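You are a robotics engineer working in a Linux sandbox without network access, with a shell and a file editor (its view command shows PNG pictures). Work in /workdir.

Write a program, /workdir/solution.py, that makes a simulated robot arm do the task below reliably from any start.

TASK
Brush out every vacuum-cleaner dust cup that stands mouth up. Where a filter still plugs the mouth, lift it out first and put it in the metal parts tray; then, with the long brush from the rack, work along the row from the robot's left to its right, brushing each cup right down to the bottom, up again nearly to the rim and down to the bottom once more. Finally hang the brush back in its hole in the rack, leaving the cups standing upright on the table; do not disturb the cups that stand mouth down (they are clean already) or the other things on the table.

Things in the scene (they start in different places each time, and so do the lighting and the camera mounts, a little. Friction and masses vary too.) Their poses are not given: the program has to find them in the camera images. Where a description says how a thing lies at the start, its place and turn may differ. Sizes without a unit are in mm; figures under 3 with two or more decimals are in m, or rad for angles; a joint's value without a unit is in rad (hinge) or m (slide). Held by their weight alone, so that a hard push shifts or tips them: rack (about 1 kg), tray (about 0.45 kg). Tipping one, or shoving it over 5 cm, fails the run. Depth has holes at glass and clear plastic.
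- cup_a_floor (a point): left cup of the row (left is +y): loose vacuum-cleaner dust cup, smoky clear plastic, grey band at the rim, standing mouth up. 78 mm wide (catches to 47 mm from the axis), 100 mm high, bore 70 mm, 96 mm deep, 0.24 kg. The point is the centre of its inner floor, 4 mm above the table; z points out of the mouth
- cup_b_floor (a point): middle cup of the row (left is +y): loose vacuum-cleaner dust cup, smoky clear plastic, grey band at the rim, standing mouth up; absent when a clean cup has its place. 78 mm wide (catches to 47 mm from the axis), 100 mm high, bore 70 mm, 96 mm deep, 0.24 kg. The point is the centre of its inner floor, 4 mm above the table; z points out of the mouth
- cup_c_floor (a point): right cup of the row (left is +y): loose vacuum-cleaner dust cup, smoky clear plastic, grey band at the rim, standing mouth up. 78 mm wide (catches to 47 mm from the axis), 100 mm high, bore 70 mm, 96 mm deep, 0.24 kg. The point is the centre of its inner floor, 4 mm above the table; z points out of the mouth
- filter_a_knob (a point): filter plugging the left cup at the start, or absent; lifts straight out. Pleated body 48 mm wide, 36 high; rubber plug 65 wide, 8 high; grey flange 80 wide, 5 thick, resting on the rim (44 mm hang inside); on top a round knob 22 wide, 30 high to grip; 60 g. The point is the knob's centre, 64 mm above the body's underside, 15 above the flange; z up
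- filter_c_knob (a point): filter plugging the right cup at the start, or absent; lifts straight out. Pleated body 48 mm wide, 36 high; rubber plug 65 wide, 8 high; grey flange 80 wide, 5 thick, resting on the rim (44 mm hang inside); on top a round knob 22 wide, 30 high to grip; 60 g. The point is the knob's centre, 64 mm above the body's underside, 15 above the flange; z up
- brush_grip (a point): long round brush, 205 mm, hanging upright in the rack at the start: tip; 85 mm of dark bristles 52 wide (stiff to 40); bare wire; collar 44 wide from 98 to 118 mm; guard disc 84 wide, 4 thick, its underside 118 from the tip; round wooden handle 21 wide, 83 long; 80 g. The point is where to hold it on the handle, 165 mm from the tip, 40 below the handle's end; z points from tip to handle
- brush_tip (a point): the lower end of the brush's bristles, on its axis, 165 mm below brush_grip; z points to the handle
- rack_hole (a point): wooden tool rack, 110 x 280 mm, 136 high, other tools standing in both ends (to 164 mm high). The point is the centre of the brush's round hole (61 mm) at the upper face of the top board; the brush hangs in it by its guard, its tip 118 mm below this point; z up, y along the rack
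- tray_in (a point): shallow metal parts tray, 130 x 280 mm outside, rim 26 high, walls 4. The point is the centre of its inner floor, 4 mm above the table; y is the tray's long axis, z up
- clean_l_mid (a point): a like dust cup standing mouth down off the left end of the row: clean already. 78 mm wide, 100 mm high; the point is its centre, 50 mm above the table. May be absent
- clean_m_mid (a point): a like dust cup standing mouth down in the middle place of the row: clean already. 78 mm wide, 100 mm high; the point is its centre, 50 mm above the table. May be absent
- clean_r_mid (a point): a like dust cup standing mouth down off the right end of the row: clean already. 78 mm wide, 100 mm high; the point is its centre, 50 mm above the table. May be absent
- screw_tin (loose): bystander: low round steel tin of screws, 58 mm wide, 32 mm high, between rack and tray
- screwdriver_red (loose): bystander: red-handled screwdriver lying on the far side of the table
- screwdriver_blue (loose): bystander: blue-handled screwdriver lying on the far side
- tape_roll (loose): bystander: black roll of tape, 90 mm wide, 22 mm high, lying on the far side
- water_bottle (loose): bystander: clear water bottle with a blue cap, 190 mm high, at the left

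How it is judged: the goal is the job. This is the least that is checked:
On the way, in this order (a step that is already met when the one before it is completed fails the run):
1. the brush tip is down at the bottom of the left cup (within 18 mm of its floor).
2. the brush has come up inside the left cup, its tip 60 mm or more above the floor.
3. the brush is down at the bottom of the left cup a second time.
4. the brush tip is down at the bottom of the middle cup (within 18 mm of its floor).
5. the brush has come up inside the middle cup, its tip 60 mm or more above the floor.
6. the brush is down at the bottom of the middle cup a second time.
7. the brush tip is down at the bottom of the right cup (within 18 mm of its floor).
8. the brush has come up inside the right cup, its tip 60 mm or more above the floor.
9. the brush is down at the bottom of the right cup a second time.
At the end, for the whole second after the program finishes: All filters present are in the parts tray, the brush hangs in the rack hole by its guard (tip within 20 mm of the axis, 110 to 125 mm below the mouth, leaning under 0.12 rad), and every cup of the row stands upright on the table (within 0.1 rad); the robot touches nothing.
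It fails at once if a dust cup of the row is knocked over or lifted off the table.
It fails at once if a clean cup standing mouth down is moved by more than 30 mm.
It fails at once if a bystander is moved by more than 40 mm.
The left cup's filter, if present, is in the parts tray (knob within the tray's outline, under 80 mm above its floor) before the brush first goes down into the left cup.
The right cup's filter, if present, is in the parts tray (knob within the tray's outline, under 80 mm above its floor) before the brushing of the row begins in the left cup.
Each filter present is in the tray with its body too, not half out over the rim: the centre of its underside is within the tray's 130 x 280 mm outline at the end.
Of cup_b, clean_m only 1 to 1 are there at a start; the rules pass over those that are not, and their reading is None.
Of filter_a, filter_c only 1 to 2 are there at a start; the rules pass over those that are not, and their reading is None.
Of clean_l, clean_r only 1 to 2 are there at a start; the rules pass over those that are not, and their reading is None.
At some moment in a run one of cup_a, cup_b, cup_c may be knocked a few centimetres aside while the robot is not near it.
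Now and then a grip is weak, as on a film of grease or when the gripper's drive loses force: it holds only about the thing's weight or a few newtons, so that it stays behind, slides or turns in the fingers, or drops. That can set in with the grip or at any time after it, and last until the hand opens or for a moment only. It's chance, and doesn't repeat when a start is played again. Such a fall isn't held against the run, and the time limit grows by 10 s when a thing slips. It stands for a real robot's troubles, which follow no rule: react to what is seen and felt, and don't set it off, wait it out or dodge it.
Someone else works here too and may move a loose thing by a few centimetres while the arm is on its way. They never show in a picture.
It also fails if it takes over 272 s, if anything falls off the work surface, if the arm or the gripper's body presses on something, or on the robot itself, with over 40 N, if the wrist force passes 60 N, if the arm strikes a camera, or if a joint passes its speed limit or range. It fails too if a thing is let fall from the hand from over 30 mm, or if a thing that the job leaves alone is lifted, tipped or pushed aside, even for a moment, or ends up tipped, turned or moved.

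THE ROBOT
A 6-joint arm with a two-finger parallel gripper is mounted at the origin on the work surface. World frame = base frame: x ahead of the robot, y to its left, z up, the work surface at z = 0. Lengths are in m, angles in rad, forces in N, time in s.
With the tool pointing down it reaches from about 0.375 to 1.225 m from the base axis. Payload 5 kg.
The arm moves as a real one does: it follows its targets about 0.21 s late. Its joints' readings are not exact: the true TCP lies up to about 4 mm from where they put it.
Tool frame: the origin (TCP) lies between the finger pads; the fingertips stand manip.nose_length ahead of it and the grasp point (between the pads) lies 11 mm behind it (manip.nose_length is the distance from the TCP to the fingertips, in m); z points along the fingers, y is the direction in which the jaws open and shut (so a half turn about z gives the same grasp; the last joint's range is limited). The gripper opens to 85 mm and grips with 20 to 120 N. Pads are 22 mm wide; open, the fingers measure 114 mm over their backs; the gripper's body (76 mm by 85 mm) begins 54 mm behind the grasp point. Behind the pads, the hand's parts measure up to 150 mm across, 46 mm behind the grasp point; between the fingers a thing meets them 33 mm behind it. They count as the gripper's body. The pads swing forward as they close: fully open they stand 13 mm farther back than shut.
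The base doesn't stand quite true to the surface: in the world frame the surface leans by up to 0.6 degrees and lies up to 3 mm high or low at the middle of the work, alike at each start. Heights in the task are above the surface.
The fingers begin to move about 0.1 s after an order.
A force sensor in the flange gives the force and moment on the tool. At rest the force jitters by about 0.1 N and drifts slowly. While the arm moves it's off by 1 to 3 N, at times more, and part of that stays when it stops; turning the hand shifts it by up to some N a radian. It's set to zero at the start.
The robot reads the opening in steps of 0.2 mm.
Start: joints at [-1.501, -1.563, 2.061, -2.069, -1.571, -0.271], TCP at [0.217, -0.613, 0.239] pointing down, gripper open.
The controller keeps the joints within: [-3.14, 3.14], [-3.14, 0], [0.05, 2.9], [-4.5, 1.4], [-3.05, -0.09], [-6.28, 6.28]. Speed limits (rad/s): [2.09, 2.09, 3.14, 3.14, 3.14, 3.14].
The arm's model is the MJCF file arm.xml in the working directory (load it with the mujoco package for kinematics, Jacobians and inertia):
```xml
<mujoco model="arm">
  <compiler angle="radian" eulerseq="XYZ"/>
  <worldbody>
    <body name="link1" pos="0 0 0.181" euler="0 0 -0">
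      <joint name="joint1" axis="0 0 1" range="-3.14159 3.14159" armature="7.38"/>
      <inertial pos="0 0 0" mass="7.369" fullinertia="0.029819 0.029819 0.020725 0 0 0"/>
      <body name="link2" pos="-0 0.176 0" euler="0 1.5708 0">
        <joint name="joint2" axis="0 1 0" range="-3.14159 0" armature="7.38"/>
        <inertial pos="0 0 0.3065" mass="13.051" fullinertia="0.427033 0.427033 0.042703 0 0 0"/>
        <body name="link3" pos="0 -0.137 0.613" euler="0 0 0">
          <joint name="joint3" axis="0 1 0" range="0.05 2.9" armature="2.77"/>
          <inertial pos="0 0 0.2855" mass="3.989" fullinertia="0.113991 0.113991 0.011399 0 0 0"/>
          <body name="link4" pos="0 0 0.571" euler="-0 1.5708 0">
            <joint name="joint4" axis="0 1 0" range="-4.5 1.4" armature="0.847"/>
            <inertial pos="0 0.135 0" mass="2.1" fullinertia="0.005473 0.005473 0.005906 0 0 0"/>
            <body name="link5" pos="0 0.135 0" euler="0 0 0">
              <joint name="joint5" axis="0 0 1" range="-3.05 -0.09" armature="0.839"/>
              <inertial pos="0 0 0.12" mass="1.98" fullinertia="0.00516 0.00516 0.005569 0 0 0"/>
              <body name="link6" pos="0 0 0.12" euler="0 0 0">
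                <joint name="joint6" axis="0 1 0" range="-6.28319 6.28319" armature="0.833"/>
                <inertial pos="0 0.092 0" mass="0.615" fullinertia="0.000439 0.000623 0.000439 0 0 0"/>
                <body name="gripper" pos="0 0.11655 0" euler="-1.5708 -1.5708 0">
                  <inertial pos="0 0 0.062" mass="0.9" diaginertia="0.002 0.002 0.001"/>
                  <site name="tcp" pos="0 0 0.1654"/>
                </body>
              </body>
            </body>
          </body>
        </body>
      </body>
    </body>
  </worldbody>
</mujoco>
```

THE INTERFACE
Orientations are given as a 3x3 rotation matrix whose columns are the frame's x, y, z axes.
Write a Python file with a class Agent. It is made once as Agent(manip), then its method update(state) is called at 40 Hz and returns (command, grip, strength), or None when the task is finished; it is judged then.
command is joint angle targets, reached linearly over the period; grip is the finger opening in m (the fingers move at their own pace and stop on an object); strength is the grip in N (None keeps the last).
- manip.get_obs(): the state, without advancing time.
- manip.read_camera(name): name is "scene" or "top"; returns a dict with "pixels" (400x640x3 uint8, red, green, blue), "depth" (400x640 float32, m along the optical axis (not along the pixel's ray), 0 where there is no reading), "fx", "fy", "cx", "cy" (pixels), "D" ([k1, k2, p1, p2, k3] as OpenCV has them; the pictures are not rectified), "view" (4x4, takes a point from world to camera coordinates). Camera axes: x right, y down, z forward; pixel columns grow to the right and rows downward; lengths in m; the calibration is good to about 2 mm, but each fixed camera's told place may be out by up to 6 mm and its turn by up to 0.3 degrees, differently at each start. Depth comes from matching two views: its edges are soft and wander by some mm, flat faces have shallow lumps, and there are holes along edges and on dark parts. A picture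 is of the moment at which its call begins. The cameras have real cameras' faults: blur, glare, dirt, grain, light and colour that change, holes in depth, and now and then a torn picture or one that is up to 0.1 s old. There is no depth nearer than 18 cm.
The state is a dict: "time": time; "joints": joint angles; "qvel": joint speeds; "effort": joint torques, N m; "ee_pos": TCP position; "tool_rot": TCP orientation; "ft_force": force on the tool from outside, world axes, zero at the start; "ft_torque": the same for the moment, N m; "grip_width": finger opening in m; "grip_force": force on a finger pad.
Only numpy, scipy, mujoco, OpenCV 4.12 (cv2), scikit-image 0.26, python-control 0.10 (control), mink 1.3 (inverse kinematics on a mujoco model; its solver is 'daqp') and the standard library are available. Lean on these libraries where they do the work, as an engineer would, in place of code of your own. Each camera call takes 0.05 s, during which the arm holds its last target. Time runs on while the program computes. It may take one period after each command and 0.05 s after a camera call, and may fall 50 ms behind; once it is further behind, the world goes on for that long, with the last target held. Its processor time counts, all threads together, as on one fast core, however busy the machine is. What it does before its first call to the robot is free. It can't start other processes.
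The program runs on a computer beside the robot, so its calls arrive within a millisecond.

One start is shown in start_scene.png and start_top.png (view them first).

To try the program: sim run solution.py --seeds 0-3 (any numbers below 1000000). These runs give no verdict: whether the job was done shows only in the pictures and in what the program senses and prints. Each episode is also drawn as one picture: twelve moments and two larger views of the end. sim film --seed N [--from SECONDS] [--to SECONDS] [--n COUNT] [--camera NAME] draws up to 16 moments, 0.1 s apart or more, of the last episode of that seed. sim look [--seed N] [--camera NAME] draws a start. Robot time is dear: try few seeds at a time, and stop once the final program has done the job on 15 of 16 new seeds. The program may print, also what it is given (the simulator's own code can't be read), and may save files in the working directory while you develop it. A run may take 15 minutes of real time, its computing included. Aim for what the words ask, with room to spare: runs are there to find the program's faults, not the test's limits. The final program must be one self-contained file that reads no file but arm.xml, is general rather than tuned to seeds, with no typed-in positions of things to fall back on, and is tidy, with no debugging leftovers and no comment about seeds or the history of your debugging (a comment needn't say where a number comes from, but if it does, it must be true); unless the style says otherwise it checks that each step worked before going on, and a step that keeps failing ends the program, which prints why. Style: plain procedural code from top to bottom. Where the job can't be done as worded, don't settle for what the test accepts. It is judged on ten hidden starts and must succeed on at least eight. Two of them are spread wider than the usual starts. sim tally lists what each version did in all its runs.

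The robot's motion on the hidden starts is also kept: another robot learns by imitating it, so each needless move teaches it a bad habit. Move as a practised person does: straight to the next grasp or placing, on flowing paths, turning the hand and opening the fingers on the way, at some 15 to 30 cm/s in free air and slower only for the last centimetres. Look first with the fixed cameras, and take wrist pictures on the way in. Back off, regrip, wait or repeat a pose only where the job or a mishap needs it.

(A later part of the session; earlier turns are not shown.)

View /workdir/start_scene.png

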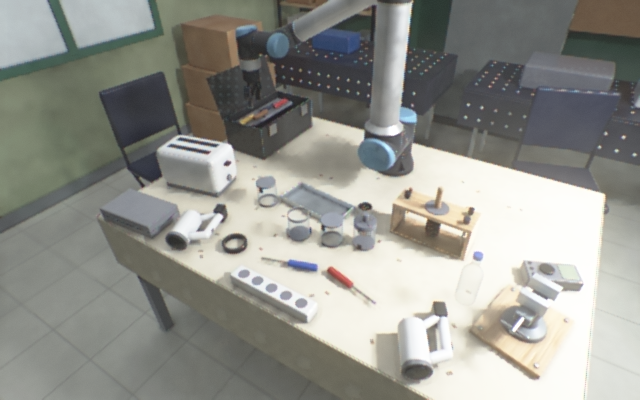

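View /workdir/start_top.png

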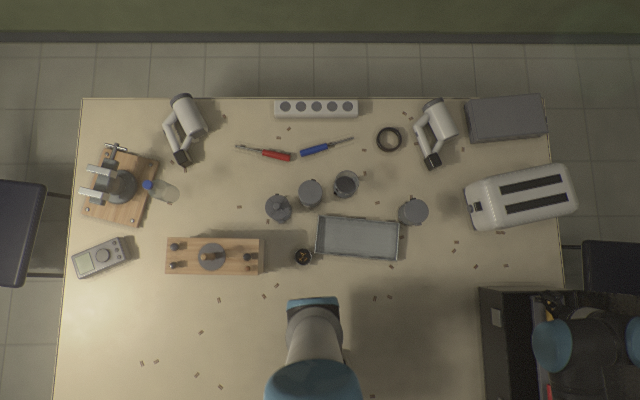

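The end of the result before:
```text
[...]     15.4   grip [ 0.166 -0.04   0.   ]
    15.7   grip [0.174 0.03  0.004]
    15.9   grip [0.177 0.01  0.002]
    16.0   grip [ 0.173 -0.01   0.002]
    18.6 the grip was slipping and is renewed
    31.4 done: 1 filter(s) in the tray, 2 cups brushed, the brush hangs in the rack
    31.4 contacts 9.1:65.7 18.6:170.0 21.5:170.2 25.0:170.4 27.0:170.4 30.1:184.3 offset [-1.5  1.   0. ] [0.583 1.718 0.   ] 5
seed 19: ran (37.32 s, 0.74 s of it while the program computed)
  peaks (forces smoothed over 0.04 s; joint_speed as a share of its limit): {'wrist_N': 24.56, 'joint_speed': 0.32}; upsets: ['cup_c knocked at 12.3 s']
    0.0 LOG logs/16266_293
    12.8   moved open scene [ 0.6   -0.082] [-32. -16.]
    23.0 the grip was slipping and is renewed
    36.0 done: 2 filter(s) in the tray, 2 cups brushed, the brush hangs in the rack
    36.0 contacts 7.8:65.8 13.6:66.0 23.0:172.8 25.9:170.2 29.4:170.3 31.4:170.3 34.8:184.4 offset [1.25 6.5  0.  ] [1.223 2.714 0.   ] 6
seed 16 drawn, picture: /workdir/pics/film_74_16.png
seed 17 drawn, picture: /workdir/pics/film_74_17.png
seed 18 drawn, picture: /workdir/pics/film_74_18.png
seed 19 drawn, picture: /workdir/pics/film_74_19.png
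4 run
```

```bash
cd /workdir && sed -n 1,660p solution.py
```

```bash
cd /workdir && sed -n 661,1300p solution.py
```

```text
"""Brush out the dust cups that stand mouth up.

The job is the generator `job` near the end of the file; each `yield` hands one command to the arm.
Places are in the surface frame: the base frame, levelled so that the work surface is z = 0.
A pose of the hand is (x, y, z, tilt about x, tilt about y, yaw), the tool pointing down at zero tilt.
"""
from types import SimpleNamespace

import cv2
import mink
import mujoco
import numpy as np
from scipy.optimize import least_squares, minimize
from scipy.spatial.transform import Rotation

cv2.setNumThreads(1)

# The robot and its cell
PERIOD = 0.025
UP = np.array([0.0, 0.0, 1.0])
SURFACE_TURN = Rotation.from_rotvec([0.0054, 0.0008, 0.0]).as_matrix()  # the surface's lean in the base frame
SURFACE_ORIGIN = np.array([0.0, 0.0, -0.002])
GRASP_POINT = np.array([0.0, 0.0, -0.011])  # in the tool frame
WRIST_CAP_RADIUS, WRIST_CAP_RISE = 0.046, 0.318  # edge of the blue cap on the tool's axis, behind the TCP
NEAREST_REACH = 0.38
AREA_LOW, AREA_HIGH, CELL = np.array([0.12, -0.75]), np.array([1.05, 0.75]), 0.004

# The things; a shape is a stack of cylinders (from, to, radius) along its axis
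CUP_RADIUS, CUP_HEIGHT, CUP_FLOOR = 0.039, 0.100, 0.004
RACK_HALF, RACK_HEIGHT, RACK_TOOLS, RACK_HOLE = np.array([0.055, 0.140]), 0.136, 0.164, 0.0305
TRAY_HALF, TRAY_RIM, TRAY_FLOOR = np.array([0.065, 0.140]), 0.026, 0.004
FILTER = np.array([[0.0, 0.036, 0.024], [0.036, 0.044, 0.0325], [0.044, 0.049, 0.040], [0.049, 0.079, 0.011]])
BRUSH = np.array([[0.0, 0.085, 0.024], [0.098, 0.118, 0.022], [0.118, 0.122, 0.042], [0.122, 0.205, 0.0105]])
FILTER_SEATED = CUP_HEIGHT - 0.044  # height of the underside of a filter that plugs a cup
BRUSH_HUNG = RACK_HEIGHT - 0.118  # height of the tip of the brush in the rack
KNOB_GRIP, BODY_GRIP, HANDLE_GRIP = 0.073, 0.015, 0.177  # where the grasp point goes along the axis
STROKE_TOP = CUP_FLOOR + 0.082
# Ways to hold a fallen thing, best first: (grasp point along its axis and out from it, angle between the fingers
# and the axis, width held). The jaws close across the axis, or along it where they pinch the filter's flange.
FILTER_HOLDS = ([(KNOB_GRIP, 0.0, 0.0, 0.022), (BODY_GRIP, 0.0, np.pi / 2, 0.048), (0.0425, 0.044, np.pi / 2, 0.013)]
                + [(KNOB_GRIP, 0.0, lean, 0.022) for lean in (0.7, 1.0, 1.25, 1.5)]
                + [(BODY_GRIP, 0.0, lean, 0.048) for lean in (1.9, 2.3, 2.7, np.pi)])
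BRUSH_HOLDS = [(HANDLE_GRIP, 0.0, lean, 0.021) for lean in (0.0, 0.6, 0.8, 1.0, 1.2, 1.4)]

# Motion
FREE_SPEED, STROKE_SPEED, NEAR_SPEED, WARY_SPEED, TOUCH_SPEED = 0.27, 0.16, 0.09, 0.02, 0.01
TURN_SPEED = 1.1
HAND_TURNS = (0.0, 0.5, -0.5, 1.0, -1.0, 1.57)  # yaws to try where the hand is short of room
SMOOTHING = np.convolve(np.ones(12), np.ones(4)) / 48  # rounds corners and limits acceleration
HEADROOM = 0.035
OPEN_NARROW, OPEN_WIDE = 0.055, 0.085
GRIP_STRENGTH = 22.0  # light, so that a blocked thing slides in the fingers before the wrist is overloaded
TRIES = 5


class Failure(Exception):
    """A step cannot be done; the program ends."""


class Dropped(Exception):
    """The held thing has left the fingers."""


# ---------------------------------------------------------------- geometry

def at(xy, z):
    return np.array([xy[0], xy[1], z])


def unit(vectors):
    return vectors / np.linalg.norm(vectors, axis=-1, keepdims=True)


def gap(a, b):
    return np.linalg.norm(np.subtract(a, b), axis=-1)


def turn_z(angle):
    return Rotation.from_rotvec([0.0, 0.0, angle]).as_matrix()


def turn_onto(source, target):
    return Rotation.align_vectors([target], [source])[0]


def rotation_of(pose):
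    return (Rotation.from_rotvec([pose[3], pose[4], 0.0]).as_matrix() @ turn_z(pose[5])) * [1, -1, -1]


def pose_of(position, rotation, near_yaw):
    tilt = turn_onto(-UP, rotation[:, 2])
    x_axis = tilt.inv().apply(rotation[:, 0])
    yaw = near_yaw + (np.arctan2(x_axis[1], x_axis[0]) - near_yaw + np.pi) % (2 * np.pi) - np.pi
    return np.r_[position, tilt.as_rotvec()[:2], yaw]


def raised(pose, rise):
    return pose + np.r_[rise * UP, 0.0, 0.0, 0.0]


def backed_off(pose, distance):
    return pose - np.r_[distance * rotation_of(pose)[:, 2], 0.0, 0.0, 0.0]


def circle(radius, z=0.0, count=48):
    """Points on a level circle about the z axis, and its counter-clockwise tangents."""
    angles = np.arange(count) * 2 * np.pi / count
    outward = np.c_[np.cos(angles), np.sin(angles), np.zeros(count)]
    return radius * outward + z * UP, np.cross(UP, outward)


def rectangle(half, yaw):
    """Points on a level rectangle about the origin, and its counter-clockwise tangents."""
    corners = np.array([[1, -1], [1, 1], [-1, 1], [-1, -1], [1, -1]]) * half
    points, tangents = [], []
    for start, end in zip(corners, corners[1:]):
        count = int(gap(start, end) / 0.011)
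        points.append(np.linspace(at(start, 0), at(end, 0), count + 2)[1:-1])
        tangents.append(np.tile(at(unit(end - start), 0), (count, 1)))
    return np.vstack(points) @ turn_z(yaw).T, np.vstack(tangents) @ turn_z(yaw).T


def grid_of(*lines):
    return np.stack(np.meshgrid(*lines, indexing="ij"), -1).reshape(-1, len(lines))


def span(reach, step):
    return np.arange(-reach, reach + step / 2, step)


def ray_depths(shape, origin, axis, eye, rays):
    """Where rays from the eye first meet a shape, in units of their own length; inf where they miss it."""
    start, rate = (eye - origin) @ axis, rays @ axis + 1e-9
    offset, drift = eye - origin - start * axis, rays - rate[..., None] * axis
    square = np.sum(drift ** 2, axis=-1) + 1e-12
    closest = -(drift @ offset) / square
    depths = np.full(rate.shape, np.inf)
    for low, high, radius in shape:
        chord = closest ** 2 - (offset @ offset - radius ** 2) / square
        half, ends = np.sqrt(np.maximum(chord, 0)), ((low - start) / rate, (high - start) / rate)
        enter, leave = np.maximum(closest - half, np.minimum(*ends)), np.minimum(closest + half, np.maximum(*ends))
        depths = np.where(enter < leave, np.minimum(depths, enter), depths)
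    return depths


def distance_to(shape, origin, axis, points):
    """Signed distance of points from a shape."""
    along = (points - origin) @ axis
    radial = np.linalg.norm(points - origin - along[:, None] * axis, axis=1)[:, None] - shape[:, 2]
    axial = np.maximum(shape[:, 0] - along[:, None], along[:, None] - shape[:, 1])
    outside = np.hypot(np.maximum(radial, 0), np.maximum(axial, 0))
    return (outside + np.minimum(np.maximum(radial, axial), 0)).min(1)


def lowest_of(shape, origin, axis):
    return origin[2] + (shape[:, :2] * axis[2] - shape[:, 2:] * np.linalg.norm(axis[:2])).min()


# ---------------------------------------------------------------- cameras

def make_camera(name, shots):
    """A camera's model, its told pose corrected so that the work surface is level at z = 0."""
    shot = shots[0]
    matrix = np.array([[shot["fx"], 0, shot["cx"]], [0, shot["fy"], shot["cy"]], [0, 0, 1]])
    rows, cols = shot["depth"].shape
    pixels = grid_of(np.arange(rows), np.arange(cols))[:, None, ::-1].astype(np.float32)
    flat = cv2.undistortPoints(pixels, matrix, shot["D"]).reshape(rows, cols, 2)
    rays = np.dstack([flat, np.ones((rows, cols), np.float32)])
    told = np.linalg.inv(shot["view"])
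    rotation, position = SURFACE_TURN.T @ told[:3, :3], SURFACE_TURN.T @ (told[:3, 3] - SURFACE_ORIGIN)

    depth = np.median([each["depth"][::3, ::3] for each in shots], axis=0)
    points = (rays[::3, ::3] * depth[..., None]).reshape(-1, 3) @ rotation.T + position
    points = points[in_area(points) & (abs(points[:, 2]) < 0.03)]
    basis = np.c_[points[:, :2] - position[:2], np.ones(len(points))]
    keep = np.ones(len(points), bool)
    for band in (0.015, 0.010, 0.007, 0.007, 0.007):
        plane = np.linalg.lstsq(basis[keep], points[keep, 2], rcond=None)[0]
        keep = abs(basis @ plane - points[:, 2]) < band
    rotation = Rotation.from_rotvec([-plane[1], plane[0], 0.0]).as_matrix() @ rotation
    # The height that is left over is shared between the camera's place and the scale of its depth.
    seen_height = position[2] - plane[2]
    position[2] -= 0.4 * plane[2]
    return SimpleNamespace(name=name, matrix=matrix, distortion=shot["D"], rotation=rotation, position=position,
                           rays=(rays @ rotation.T).astype(np.float32), depth_scale=float(position[2] / seen_height))


def make_view(camera, shots):
    """What the detectors need from one picture, or from several of a still scene."""
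    depths = np.array([shot["depth"] for shot in shots])
    count = (depths > 0).sum(0, dtype=np.float32)
    hole = count < len(shots) / 2
    depth = np.where(hole, 0, depths.sum(0) / np.maximum(count, 1) * camera.depth_scale)
    height = np.where(hole, 0, float(camera.position[2]) + depth * camera.rays[..., 2])
    pixels = shots[0]["pixels"] if len(shots) == 1 else np.median([shot["pixels"] for shot in shots], axis=0)
    return SimpleNamespace(camera=camera, depth=depth, hole=hole, height=height,
                           colour=np.log(blur(pixels, 0.7) + 12), hidden=grown(height > 0.175, 4))


def project(camera, points):
    local = ((points - camera.position) @ camera.rotation).astype(np.float32)
    x, y = local[..., 0] / local[..., 2], local[..., 1] / local[..., 2]
    k1, k2, p1, p2, k3 = (float(value) for value in camera.distortion)
    r2 = x * x + y * y
    gain = 1 + r2 * (k1 + r2 * (k2 + r2 * k3))
    bent = np.stack([x * gain + 2 * p1 * x * y + p2 * (r2 + 2 * x * x),
                     y * gain + 2 * p2 * x * y + p1 * (r2 + 2 * y * y)], -1)
    return (bent * camera.matrix.diagonal()[:2] + camera.matrix[:2, 2]).astype(np.float32)


def sample(image, pixels, mode=cv2.INTER_LINEAR):
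    rows = pixels.reshape(-1, pixels.shape[-2], 2).astype(np.float32, copy=False)
    values = cv2.remap(image.astype(np.float32, copy=False), rows, None, mode)
    return values.reshape(pixels.shape[:-1] + image.shape[2:])


def blur(image, sigma):
    return cv2.GaussianBlur(image.astype(np.float32), (0, 0), sigma)


def grown(mask, pixels):
    return cv2.dilate(mask.astype(np.uint8), np.ones((2 * pixels + 1,) * 2, np.uint8)) > 0


def points_of(view):
    points = (view.camera.rays * view.depth[..., None])[~view.hole] + view.camera.position
    return points[in_area(points)]


def heights_in_disc(view, xy, z, radius):
    """The heights read at the pixels that a level disc covers."""
    disc = np.vstack([circle(r, z, 24)[0] for r in np.linspace(0.2, 1.0, 5) * radius]) + at(xy, 0)
    pixels = project(view.camera, disc)
    return sample(view.height, pixels, cv2.INTER_NEAREST)[sample(view.depth, pixels, cv2.INTER_NEAREST) > 0]


def depth_agreement(view, points):
    """Per point: +1 where the camera reads a surface there, -1 where it sees past it, else 0."""
    read = sample(view.depth, project(view.camera, points), cv2.INTER_NEAREST)
    behind = read - (points - view.camera.position) @ view.camera.rotation[:, 2]
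    return np.where(read > 0, np.exp(-(behind / 0.010) ** 2) - np.clip(behind / 0.02 - 0.75, 0, 1), 0)


# ---------------------------------------------------------------- matching outlines
# Each score takes a thing's place and an array of trial shifts and gives one value per shift.

def straddle(view, points, tangents, shifts):
    """The pixels just inside and just outside a counter-clockwise outline, for each shift."""
    along = unit(project(view.camera, points + 0.002 * tangents) - project(view.camera, points))
    outward = 1.1 * np.stack([-along[:, 1], along[:, 0]], -1)
    pixels = project(view.camera, points + shifts[:, None])
    return pixels - outward, pixels + outward


def colour_steps(view, inner, outer):
    """How much brighter and how much warmer the picture is outside than inside."""
    step = sample(view.colour, outer) - sample(view.colour, inner)
    return step @ np.full(3, 1 / 3, np.float32), step[..., 0] - step[..., 2]


def cup_scorer(view, kind, others=()):
    """Clear walls leave a sharp hole in depth; the upper edge is found in colour."""
    unknown = view.hidden.astype(np.uint8)
    barrel = np.vstack([circle(CUP_RADIUS + 0.005, z, 16)[0] for z in (0.0, CUP_HEIGHT + 0.005)])
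    for xy in others:
        cv2.fillConvexPoly(unknown, cv2.convexHull(project(view.camera, barrel + at(xy, 0)).round().astype(int)), 1)
    solid, known = view.hole | (view.height > 0.055), unknown == 0
    masks = blur(np.dstack([solid & known, ~solid & known]), 0.8)
    shown = (solid & ~view.hidden).astype(np.float32)
    foot, top = {"open": (0.005, 0.099), "plugged": (0.005, 0.105), "clean": (0.010, 0.100)}[kind]

    def score(xy, shifts):
        to_camera = view.camera.position[:2] - xy
        distance = np.linalg.norm(to_camera)
        ring, along = circle(CUP_RADIUS, count=40)
        near = ring[:, :2] @ to_camera > CUP_RADIUS ** 2
        points, tangents = [ring[~near] + top * UP, ring[near] + foot * UP], [along[~near], along[near]]
        wall = np.linspace(0.012, 0.08, int(12 * distance / np.hypot(distance, view.camera.position[2])))
        for side in (1, -1):
            edge = turn_z(side * np.arccos(min(1.0, CUP_RADIUS / distance))) @ at(to_camera / distance, 0)
            points.append(CUP_RADIUS * edge + np.outer(wall, UP))
            tangents.append(np.tile(side * UP, (len(wall), 1)))
        inner, outer = straddle(view, np.vstack(points) + at(xy, 0), np.vstack(tangents), shifts)
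        inside, outside = sample(masks, inner), sample(masks, outer)
        values = inside[..., 0] * outside[..., 1] - 0.6 * inside[..., 1] ** 2
        rim = np.s_[:, :(~near).sum()]
        brighter = np.tanh(colour_steps(view, inner[rim], outer[rim])[0] / 0.4)
        values[rim] = 0.3 * values[rim] + brighter * inside[rim][..., 0]
        # The grey band at the rim shows even through a cup that stands in front.
        if kind != "clean" and near.sum() > 12:
            inner, outer = straddle(view, ring[near] + at(xy, 0.085), along[near], shifts)
            band = np.tanh(colour_steps(view, inner, outer)[0] / 0.3) * sample(shown, inner)
            values += 0.6 * band.sum(1, keepdims=True) / values.shape[1]
        taken = sum(gap(xy + shifts[:, :2], other) < 0.07 for other in others)
        return np.where(taken, np.minimum(values.mean(1), 0), values.mean(1))
    return score


def guard_scorer(view):
    """The brush's grey guard lying on the wooden rack."""
    def score(xy, shifts):
        ring, tangents = circle(BRUSH[2, 2], RACK_HEIGHT + 0.002)
        brighter, warmer = colour_steps(view, *straddle(view, ring + at(xy, 0), tangents, shifts))
        return np.tanh(warmer / 0.3 + brighter / 0.6).mean(1)
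    return score


def learn_edges(view, thing, half, z, usable):
    """The colour edges of a flat-topped thing, lifted to its top: places and tangents in its own frame, and steps."""
    camera = view.camera
    smooth = blur(view.colour, 0.6)
    gx, gy = (cv2.Sobel(smooth, -1, *order) for order in ((1, 0), (0, 1)))
< truncated lines 313-370 >
...0.24)
            there, value = farther if farther[1] > 0.4 else (there, value)
    if gap(here, there) < (0.003 if name == "top" else 0.008):
        return False
    if not is_cup:
        there, value, yaw = max(((*best_place(edge_scorer(view, thing.edges[name], turned), there, 0.012), turned)
                                 for turned in yaw + span(0.16, 0.04)), key=lambda fit: fit[1])
    # The poorer the view of the thing, the more clearly the new place has to beat the old one.
    if value < 0.25 or value - stay < np.interp(value, [0.25, 0.5], [0.2, 0.05]):
        return False
    thing.xy, thing.yaw, thing.missing = there - bias, yaw, False
    return True


# ---------------------------------------------------------------- maps of the table

def in_area(points):
    return (points[:, :2] > AREA_LOW).all(1) & (points[:, :2] < AREA_HIGH).all(1)


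def map_places(z):
    xs, ys = (np.arange(low, high, CELL) for low, high in zip(AREA_LOW, AREA_HIGH))
    return grid_of(xs, ys, [z]).reshape(len(xs), len(ys), 3)


def cells_of(points):
    """(column, row) in a map."""
    return ((points[..., :2] - AREA_LOW) / CELL)[..., ::-1]


def indices_of(points):
    return tuple(cells_of(points).astype(int).T[::-1])


def map_from(view, image, z):
    return sample(image, project(view.camera, map_places(z)))


def band_mean(image, half, yaw, inner, outer):
    """A map averaged over a band around a rectangle, or around a point when half is None."""
    size = int((outer + (0 if half is None else np.hypot(*half))) / CELL) + 1
    local = np.moveaxis(np.mgrid[-size:size + 1, -size:size + 1], 0, -1) * CELL @ turn_z(yaw)[:2, :2]
    distance = np.linalg.norm(local, axis=-1) if half is None else (abs(local) - half).max(-1)
    kernel = ((distance >= inner) & (distance <= outer)).astype(np.float32)
    return cv2.filter2D(image, -1, kernel / kernel.sum(), borderType=cv2.BORDER_CONSTANT)


def peak_of(scores):
    cell = np.unravel_index(scores.argmax(), scores.shape)
    return AREA_LOW + CELL * np.array(cell), scores[cell]


def stamp_disc(heights, xy, radius, z):
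    mask = cv2.circle(np.zeros(heights.shape, np.uint8), cells_of(xy).round().astype(int), round(radius / CELL), 1, -1)
    heights[mask > 0] = np.maximum(heights[mask > 0], z)


def stamp_box(heights, thing, half, z, thickness=-1):
    outline = cells_of(rectangle(half, thing.yaw)[0] + at(thing.xy, 0))
    corners = cv2.boxPoints(cv2.minAreaRect(outline.astype(np.float32))).round().astype(int)
    mask = cv2.drawContours(np.zeros(heights.shape, np.uint8), [corners], 0, 1, thickness)
    heights[mask > 0] = np.maximum(heights[mask > 0], z)


def in_tray(world, local):
    return world.tray.xy + turn_z(world.tray.yaw)[:2, :2] @ local


def height_map(world):
    """How high things stand on the table now."""
    heights = world.clutter.copy()
    stamp_box(heights, world.rack, RACK_HALF, RACK_HEIGHT)
    for end in (1, -1):
        tools = SimpleNamespace(xy=world.rack.xy + end * 0.105 * turn_z(world.rack.yaw)[:2, 1], yaw=world.rack.yaw)
        stamp_box(heights, tools, np.array([0.045, 0.030]), RACK_TOOLS)
    if world.brush_in_rack:
        stamp_disc(heights, world.rack.xy, 0.016, BRUSH_HUNG + BRUSH[-1, 1])
    stamp_box(heights, world.tray, TRAY_HALF, TRAY_FLOOR)
    stamp_box(heights, world.tray, TRAY_HALF, TRAY_RIM, 2)
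    for local in world.stowed:
        stamp_disc(heights, in_tray(world, local), 0.044, TRAY_FLOOR + FILTER[-1, 1])
    for cup in world.cups:
        stamp_disc(heights, cup.xy, 0.046, CUP_HEIGHT + 0.005 * (cup.kind == "plugged"))
        if cup.kind == "plugged":
            stamp_disc(heights, cup.xy, 0.014, FILTER_SEATED + FILTER[-1, 1])
    for point in world.strays:
        stamp_disc(heights, point[:2], 0.02, point[2])
    return heights


def highest_near(heights, points, radius):
    around = grid_of(span(radius, min(0.008, radius / 2)), span(radius, min(0.008, radius / 2)))
    around = around[np.linalg.norm(around, axis=1) <= radius]
    return sample(heights, cells_of(points[:, None, :2] + around), cv2.INTER_NEAREST).max(1)


def hand_clearance(heights, pose, opening):
    """The least height of the hand and the wrist over what is below them."""
    half = opening / 2
    parts = [grid_of([-0.011, 0.011], [-half - 0.012, -half, half, half + 0.012], [0.008, -0.02]),
             grid_of([-0.018, 0.018], [-half - 0.028, half + 0.028], [-0.035]),
             grid_of([-0.018, 0.018], np.linspace(-1, 1, 7) * (0.064 + 0.26 * half), [-0.057])]
    parts += [circle(radius, z, 12)[0] for radius, z in ((0.043, -0.065), (0.043, -0.12), (0.05, -0.18), (0.06, -0.28))]
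    points = np.vstack(parts) @ rotation_of(pose).T + pose[:3]
    return (points[:, 2] - highest_near(heights, points, 0.008)).min()


def clearest(world, hands):
    """Index and clearance of the first (pose, opening) that leaves the hand room, or else of the roomiest."""
    heights, clearances = height_map(world), []
    for pose, opening in hands:
        clearances.append(hand_clearance(heights, pose, opening))
        if clearances[-1] > 0.008:
            break
    return np.argmax(clearances), max(clearances)


# ---------------------------------------------------------------- the first look

def find_rack(top):
    board = map_from(top, (top.height > RACK_HEIGHT - 0.018) & (top.height < 0.23), RACK_HEIGHT)
    fits = [(*peak_of(band_mean(board, RACK_HALF, yaw, -1, 0) - band_mean(board, RACK_HALF, yaw, 0.004, 0.016)), yaw)
            for yaw in span(0.75, 0.05)]
    xy, value, yaw = max(fits, key=lambda fit: fit[1])
    if value < 0.5:
        raise Failure("the rack is not to be seen")
    xy, _ = best_place(guard_scorer(top), xy, 0.016)
    return SimpleNamespace(kind="rack", xy=xy, yaw=yaw, edges={}, missing=False)


def find_tray(top):
    """A grey rectangle with a thin raised rim and a low floor."""
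    tall = grown(top.height > 0.05, 2)
    low = np.where(tall, 0, np.clip(top.height, -0.01, 0.015))
    grey = top.colour.mean(-1)
    edges = np.tanh(np.hypot(cv2.Sobel(grey, -1, 1, 0), cv2.Sobel(grey, -1, 0, 1)) / 0.5) * ~tall
    rim = map_from(top, np.clip((blur(low, 0.8) - blur(low, 4)) / 0.004, -1, 1) + edges, TRAY_RIM)
    warmth = top.colour[..., 0] - top.colour[..., 2]
    greyness = np.clip((np.median(map_from(top, warmth, 0.0)) - warmth) / 0.2, -0.5, 0.5)
    floor = map_from(top, greyness - 0.5 * edges - (abs(top.height) > 0.016) - top.hole, TRAY_RIM)
    fits = [(*peak_of(band_mean(rim, TRAY_HALF, yaw, -0.008, 0.003) + band_mean(floor, TRAY_HALF, yaw, -1, -0.015)), yaw)
            for yaw in span(0.72, 0.06)]
    xy, value, yaw = max(fits, key=lambda fit: fit[1])
    if value < 0.6:
        raise Failure("the tray is not to be seen")
    return SimpleNamespace(kind="tray", xy=xy, yaw=yaw, edges={}, missing=False)


def find_cups(top, scene):
    """All cups, from the robot's left to its right."""
    rims = map_from(top, top.hole | ((top.height > 0.055) & (top.height < 0.15)), CUP_HEIGHT)
    lower, upper = (band_mean(map_from(scene, scene.hole | (scene.height > 0.07), z), None, 0, 0, 0.036)
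                    for z in (0.02, 0.06))
    scores = band_mean(rims, None, 0, 0.031, 0.038) - 0.5 * band_mean(rims, None, 0, 0.052, 0.060) + lower
    scores[upper < 0.7] = 0
    places, outline, cups = map_places(0)[..., :2], cup_scorer(top, "open"), []
    for _ in range(14):
        xy, rough = peak_of(scores)
        scores[gap(places, xy) < 0.06] = 0
        xy, value = best_place(outline, xy, 0.012)
        if rough < 1.2 or value < 0.3 or any(gap(xy, cup.xy) < 0.07 for cup in cups):
            continue
        mouth = heights_in_disc(top, xy, CUP_HEIGHT, 0.028)
        knob = heights_in_disc(top, xy, FILTER_SEATED + FILTER[-1, 1], 0.008)
        if (mouth < 0.04).sum() > (mouth > 0.08).sum():
            kind = "open"
        elif len(mouth) and abs(np.median(mouth) - CUP_HEIGHT) < 0.02:
            kind = "plugged" if len(knob) and np.median(knob) > 0.113 else "clean"
        else:
            continue
        xy, _ = best_place(cup_scorer(top, kind), xy, 0.004)
        cups.append(SimpleNamespace(kind=kind, xy=xy, yaw=0.0, missing=False))
    if not 2 <= sum(cup.kind != "clean" for cup in cups) <= 3:
        raise Failure("two or three cups should stand mouth up, but the cameras show " + str([c.kind for c in cups]))
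    return sorted(cups, key=lambda cup: -cup.xy[1])


def map_clutter(world, top, hand):
    """Heights of all that is neither the robot nor a part of the job."""
    points = points_of(top)
    robot = (gap(points[:, :2], 0) < 0.3) | ((gap(points[:, :2], hand[:2]) < 0.1) & (points[:, 2] > 0.17))
    points = points[(points[:, 2] > 0.010) & (points[:, 2] < 0.235) & ~robot]
    points = points[highest_near(height_map(world), points, 0.016) == 0]
    clutter = np.zeros_like(world.clutter)
    np.maximum.at(clutter, indices_of(points), points[:, 2])
    return cv2.dilate(clutter, np.ones((3, 3), np.uint8))


def survey(bot):
    """Find everything while the arm is still out of the way. The top camera sets the places."""
    views = []
    for name in ("top", "scene"):
        shots = [bot.manip.read_camera(name) for _ in range(3)]
        views.append(make_view(make_camera(name, shots), shots))
    top, scene = views
    world = SimpleNamespace(cameras={"top": top.camera, "scene": scene.camera}, rack=find_rack(top),
                            tray=find_tray(top), cups=find_cups(top, scene), brush_in_rack=True, stowed=[], strays=[],
                            clutter=np.zeros(map_places(0).shape[:2], np.float32))
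    world.clutter = map_clutter(world, top, bot.pose)

    # Bring the scene camera into line with the top one, and note how each sees each thing.
    guard, world.guard_score = best_place(guard_scorer(scene), world.rack.xy, 0.024)
    scene.camera.position += at(world.rack.xy - guard, 0)
    cup_bias = np.median([best_place(cup_scorer(scene, cup.kind), cup.xy, 0.016)[0] - cup.xy for cup in world.cups], 0)
    world.cup_bias = {"top": np.zeros(2), "scene": cup_bias}
    for view in views:
        brush = np.zeros(view.hole.shape, np.uint8)
        outline = np.vstack([circle(0.048, RACK_HEIGHT)[0], circle(0.02, 0.23)[0]]) + at(world.rack.xy, 0)
        cv2.fillConvexPoly(brush, cv2.convexHull(project(view.camera, outline).round().astype(int)), 1)
        tall = grown(view.height > 0.05, 3) | grown(blur(view.hole, 1.5) > 0.7, 3)
        world.rack.edges[view.camera.name] = learn_edges(view, world.rack, RACK_HALF, RACK_HEIGHT, brush == 0)
        world.tray.edges[view.camera.name] = learn_edges(view, world.tray, TRAY_HALF, TRAY_RIM, ~tall)
    # With the jaws along the scene camera's line of sight, that camera sees any slide or turn between them.
    sight = scene.camera.position[:2] - np.mean([cup.xy for cup in world.cups], axis=0)
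    world.yaw = np.arctan2(sight[1], sight[0]) - np.pi / 2
    return world


# ---------------------------------------------------------------- seeing the hand and what it holds

def align_hand(bot, top, pose):
    """Learn from the wrist's blue cap where the top camera sees the hand."""
    centre = pose[:3] + WRIST_CAP_RISE * UP

    def score(xy, shifts):
        ring, tangents = circle(WRIST_CAP_RADIUS, centre[2])
        return np.tanh(colour_steps(top, *straddle(top, ring + at(xy, 0), tangents, shifts))[1] / 0.3).mean(1)

    xy, value = best_place(score, centre[:2], 0.016)
    if value > 0.35 and gap(pose[3:5], 0) < 0.01:
        bot.sightings.append(bot.offset + at(xy - centre[:2], 0))
    if len(bot.sightings) >= 3 or (len(bot.sightings) == 2 and gap(*bot.sightings) < 0.004):
        bot.offset = np.median(bot.sightings, axis=0)


def in_fingers(grips):
    """Origin, axis and sideways direction in the tool frame, for grips (length, lean, offset) between the pads."""
    length, lean, offset = np.moveaxis(np.asarray(grips)[..., None], -2, 0)
    axis = np.concatenate([np.sin(lean), 0 * lean, -np.cos(lean)], -1)
    side = np.concatenate([np.cos(lean), 0 * lean, np.sin(lean)], -1)
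    return GRASP_POINT + offset * side - length * axis, axis, side


def see_brush_grip(scene, pose, grip):
    """How the brush sits between the pads, if that differs clearly from `grip`; else None."""
    rotation = rotation_of(pose)
    jaw = rotation[:, 1] * np.sign(rotation[:, 1] @ (scene.camera.position - pose[:3]))
    # Points as (along the axis, sideways, along the jaws towards the camera)
    bristles = np.linspace(0.012, 0.07, 8)
    arc = np.linspace(-1.9, 1.9, 16)
    front = np.c_[0 * arc, np.sin(arc), np.cos(arc)]
    faces = np.vstack([grid_of(bristles, [-0.011, 0.011], [0.021]), 0.031 * front + [0.122, 0, 0]])
    sides = grid_of(bristles, [-1, 1], [0])
    outline = np.vstack([sides * [1, 0.0245, 1], 0.042 * front + [0.12, 0, 0], 0.022 * front[4:-4]])
    outward = np.vstack([sides * [0, 1, 0], front, front[4:-4]]) * 0.0045
    dark = np.arange(len(outline)) // len(sides) != 1

    def score(grips):
        origin, axis, side = (each @ rotation.T for each in in_fingers(grips))
        frames = np.stack([axis, side, np.broadcast_to(jaw, axis.shape)], 1)
        faces_at, inner, outer = (local @ frames + (origin + pose[:3])[:, None]
                                  for local in (faces, outline - outward, outline + outward))
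        brighter = colour_steps(scene, project(scene.camera, inner), project(scene.camera, outer))[0]
        edges = np.tanh(np.where(dark, brighter, abs(brighter)) / 0.5)
        return edges.mean(1) + 0.6 * depth_agreement(scene, faces_at).mean(1)

    stay = score(grip + grid_of(span(0.004, 0.002), span(0.02, 0.01), span(0.003, 0.003))).max()
    best = grip
    for lines in ((np.arange(HANDLE_GRIP - 0.024, 0.226, 0.004) - grip[0], span(0.42, 0.03), [0.0]),
                  (span(0.004, 0.001), span(0.04, 0.01), span(0.006, 0.002))):
        grips = best + grid_of(*lines)
        values = score(grips)
        best = grips[values.argmax()]
    return best if values.max() > max(stay + 0.12, 0.5) else None


def find_fallen(world, views, shape, near):
    """Origin and axis of a shape that lies on the table where nothing lay before, or None."""
    without_open_cups = SimpleNamespace(**{**vars(world), "cups": [cup for cup in world.cups if cup.kind != "open"]})
    heights = cv2.dilate(height_map(without_open_cups), np.ones((7, 7), np.uint8))
    clouds = []
    for view in views:
        points = points_of(view)
        points = points[(points[:, 2] > 0.014) & (points[:, 2] < 0.26)]
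        points = points[(gap(points[:, :2], near[:2]) < 0.5) & (gap(points[:, :2], 0) > 0.28)]
        for cup in world.cups:
            radius, z = gap(points[:, :2], cup.xy), points[:, 2]
            points = points[(radius > 0.055) | (z > CUP_HEIGHT + 0.002) | ((radius < 0.028) & (z > 0.07))]
        clouds.append(points[points[:, 2] > heights[indices_of(points)] + 0.012])
    counts = np.zeros(heights.shape, np.float32)
    np.add.at(counts, indices_of(np.vstack(clouds)), 1)
```

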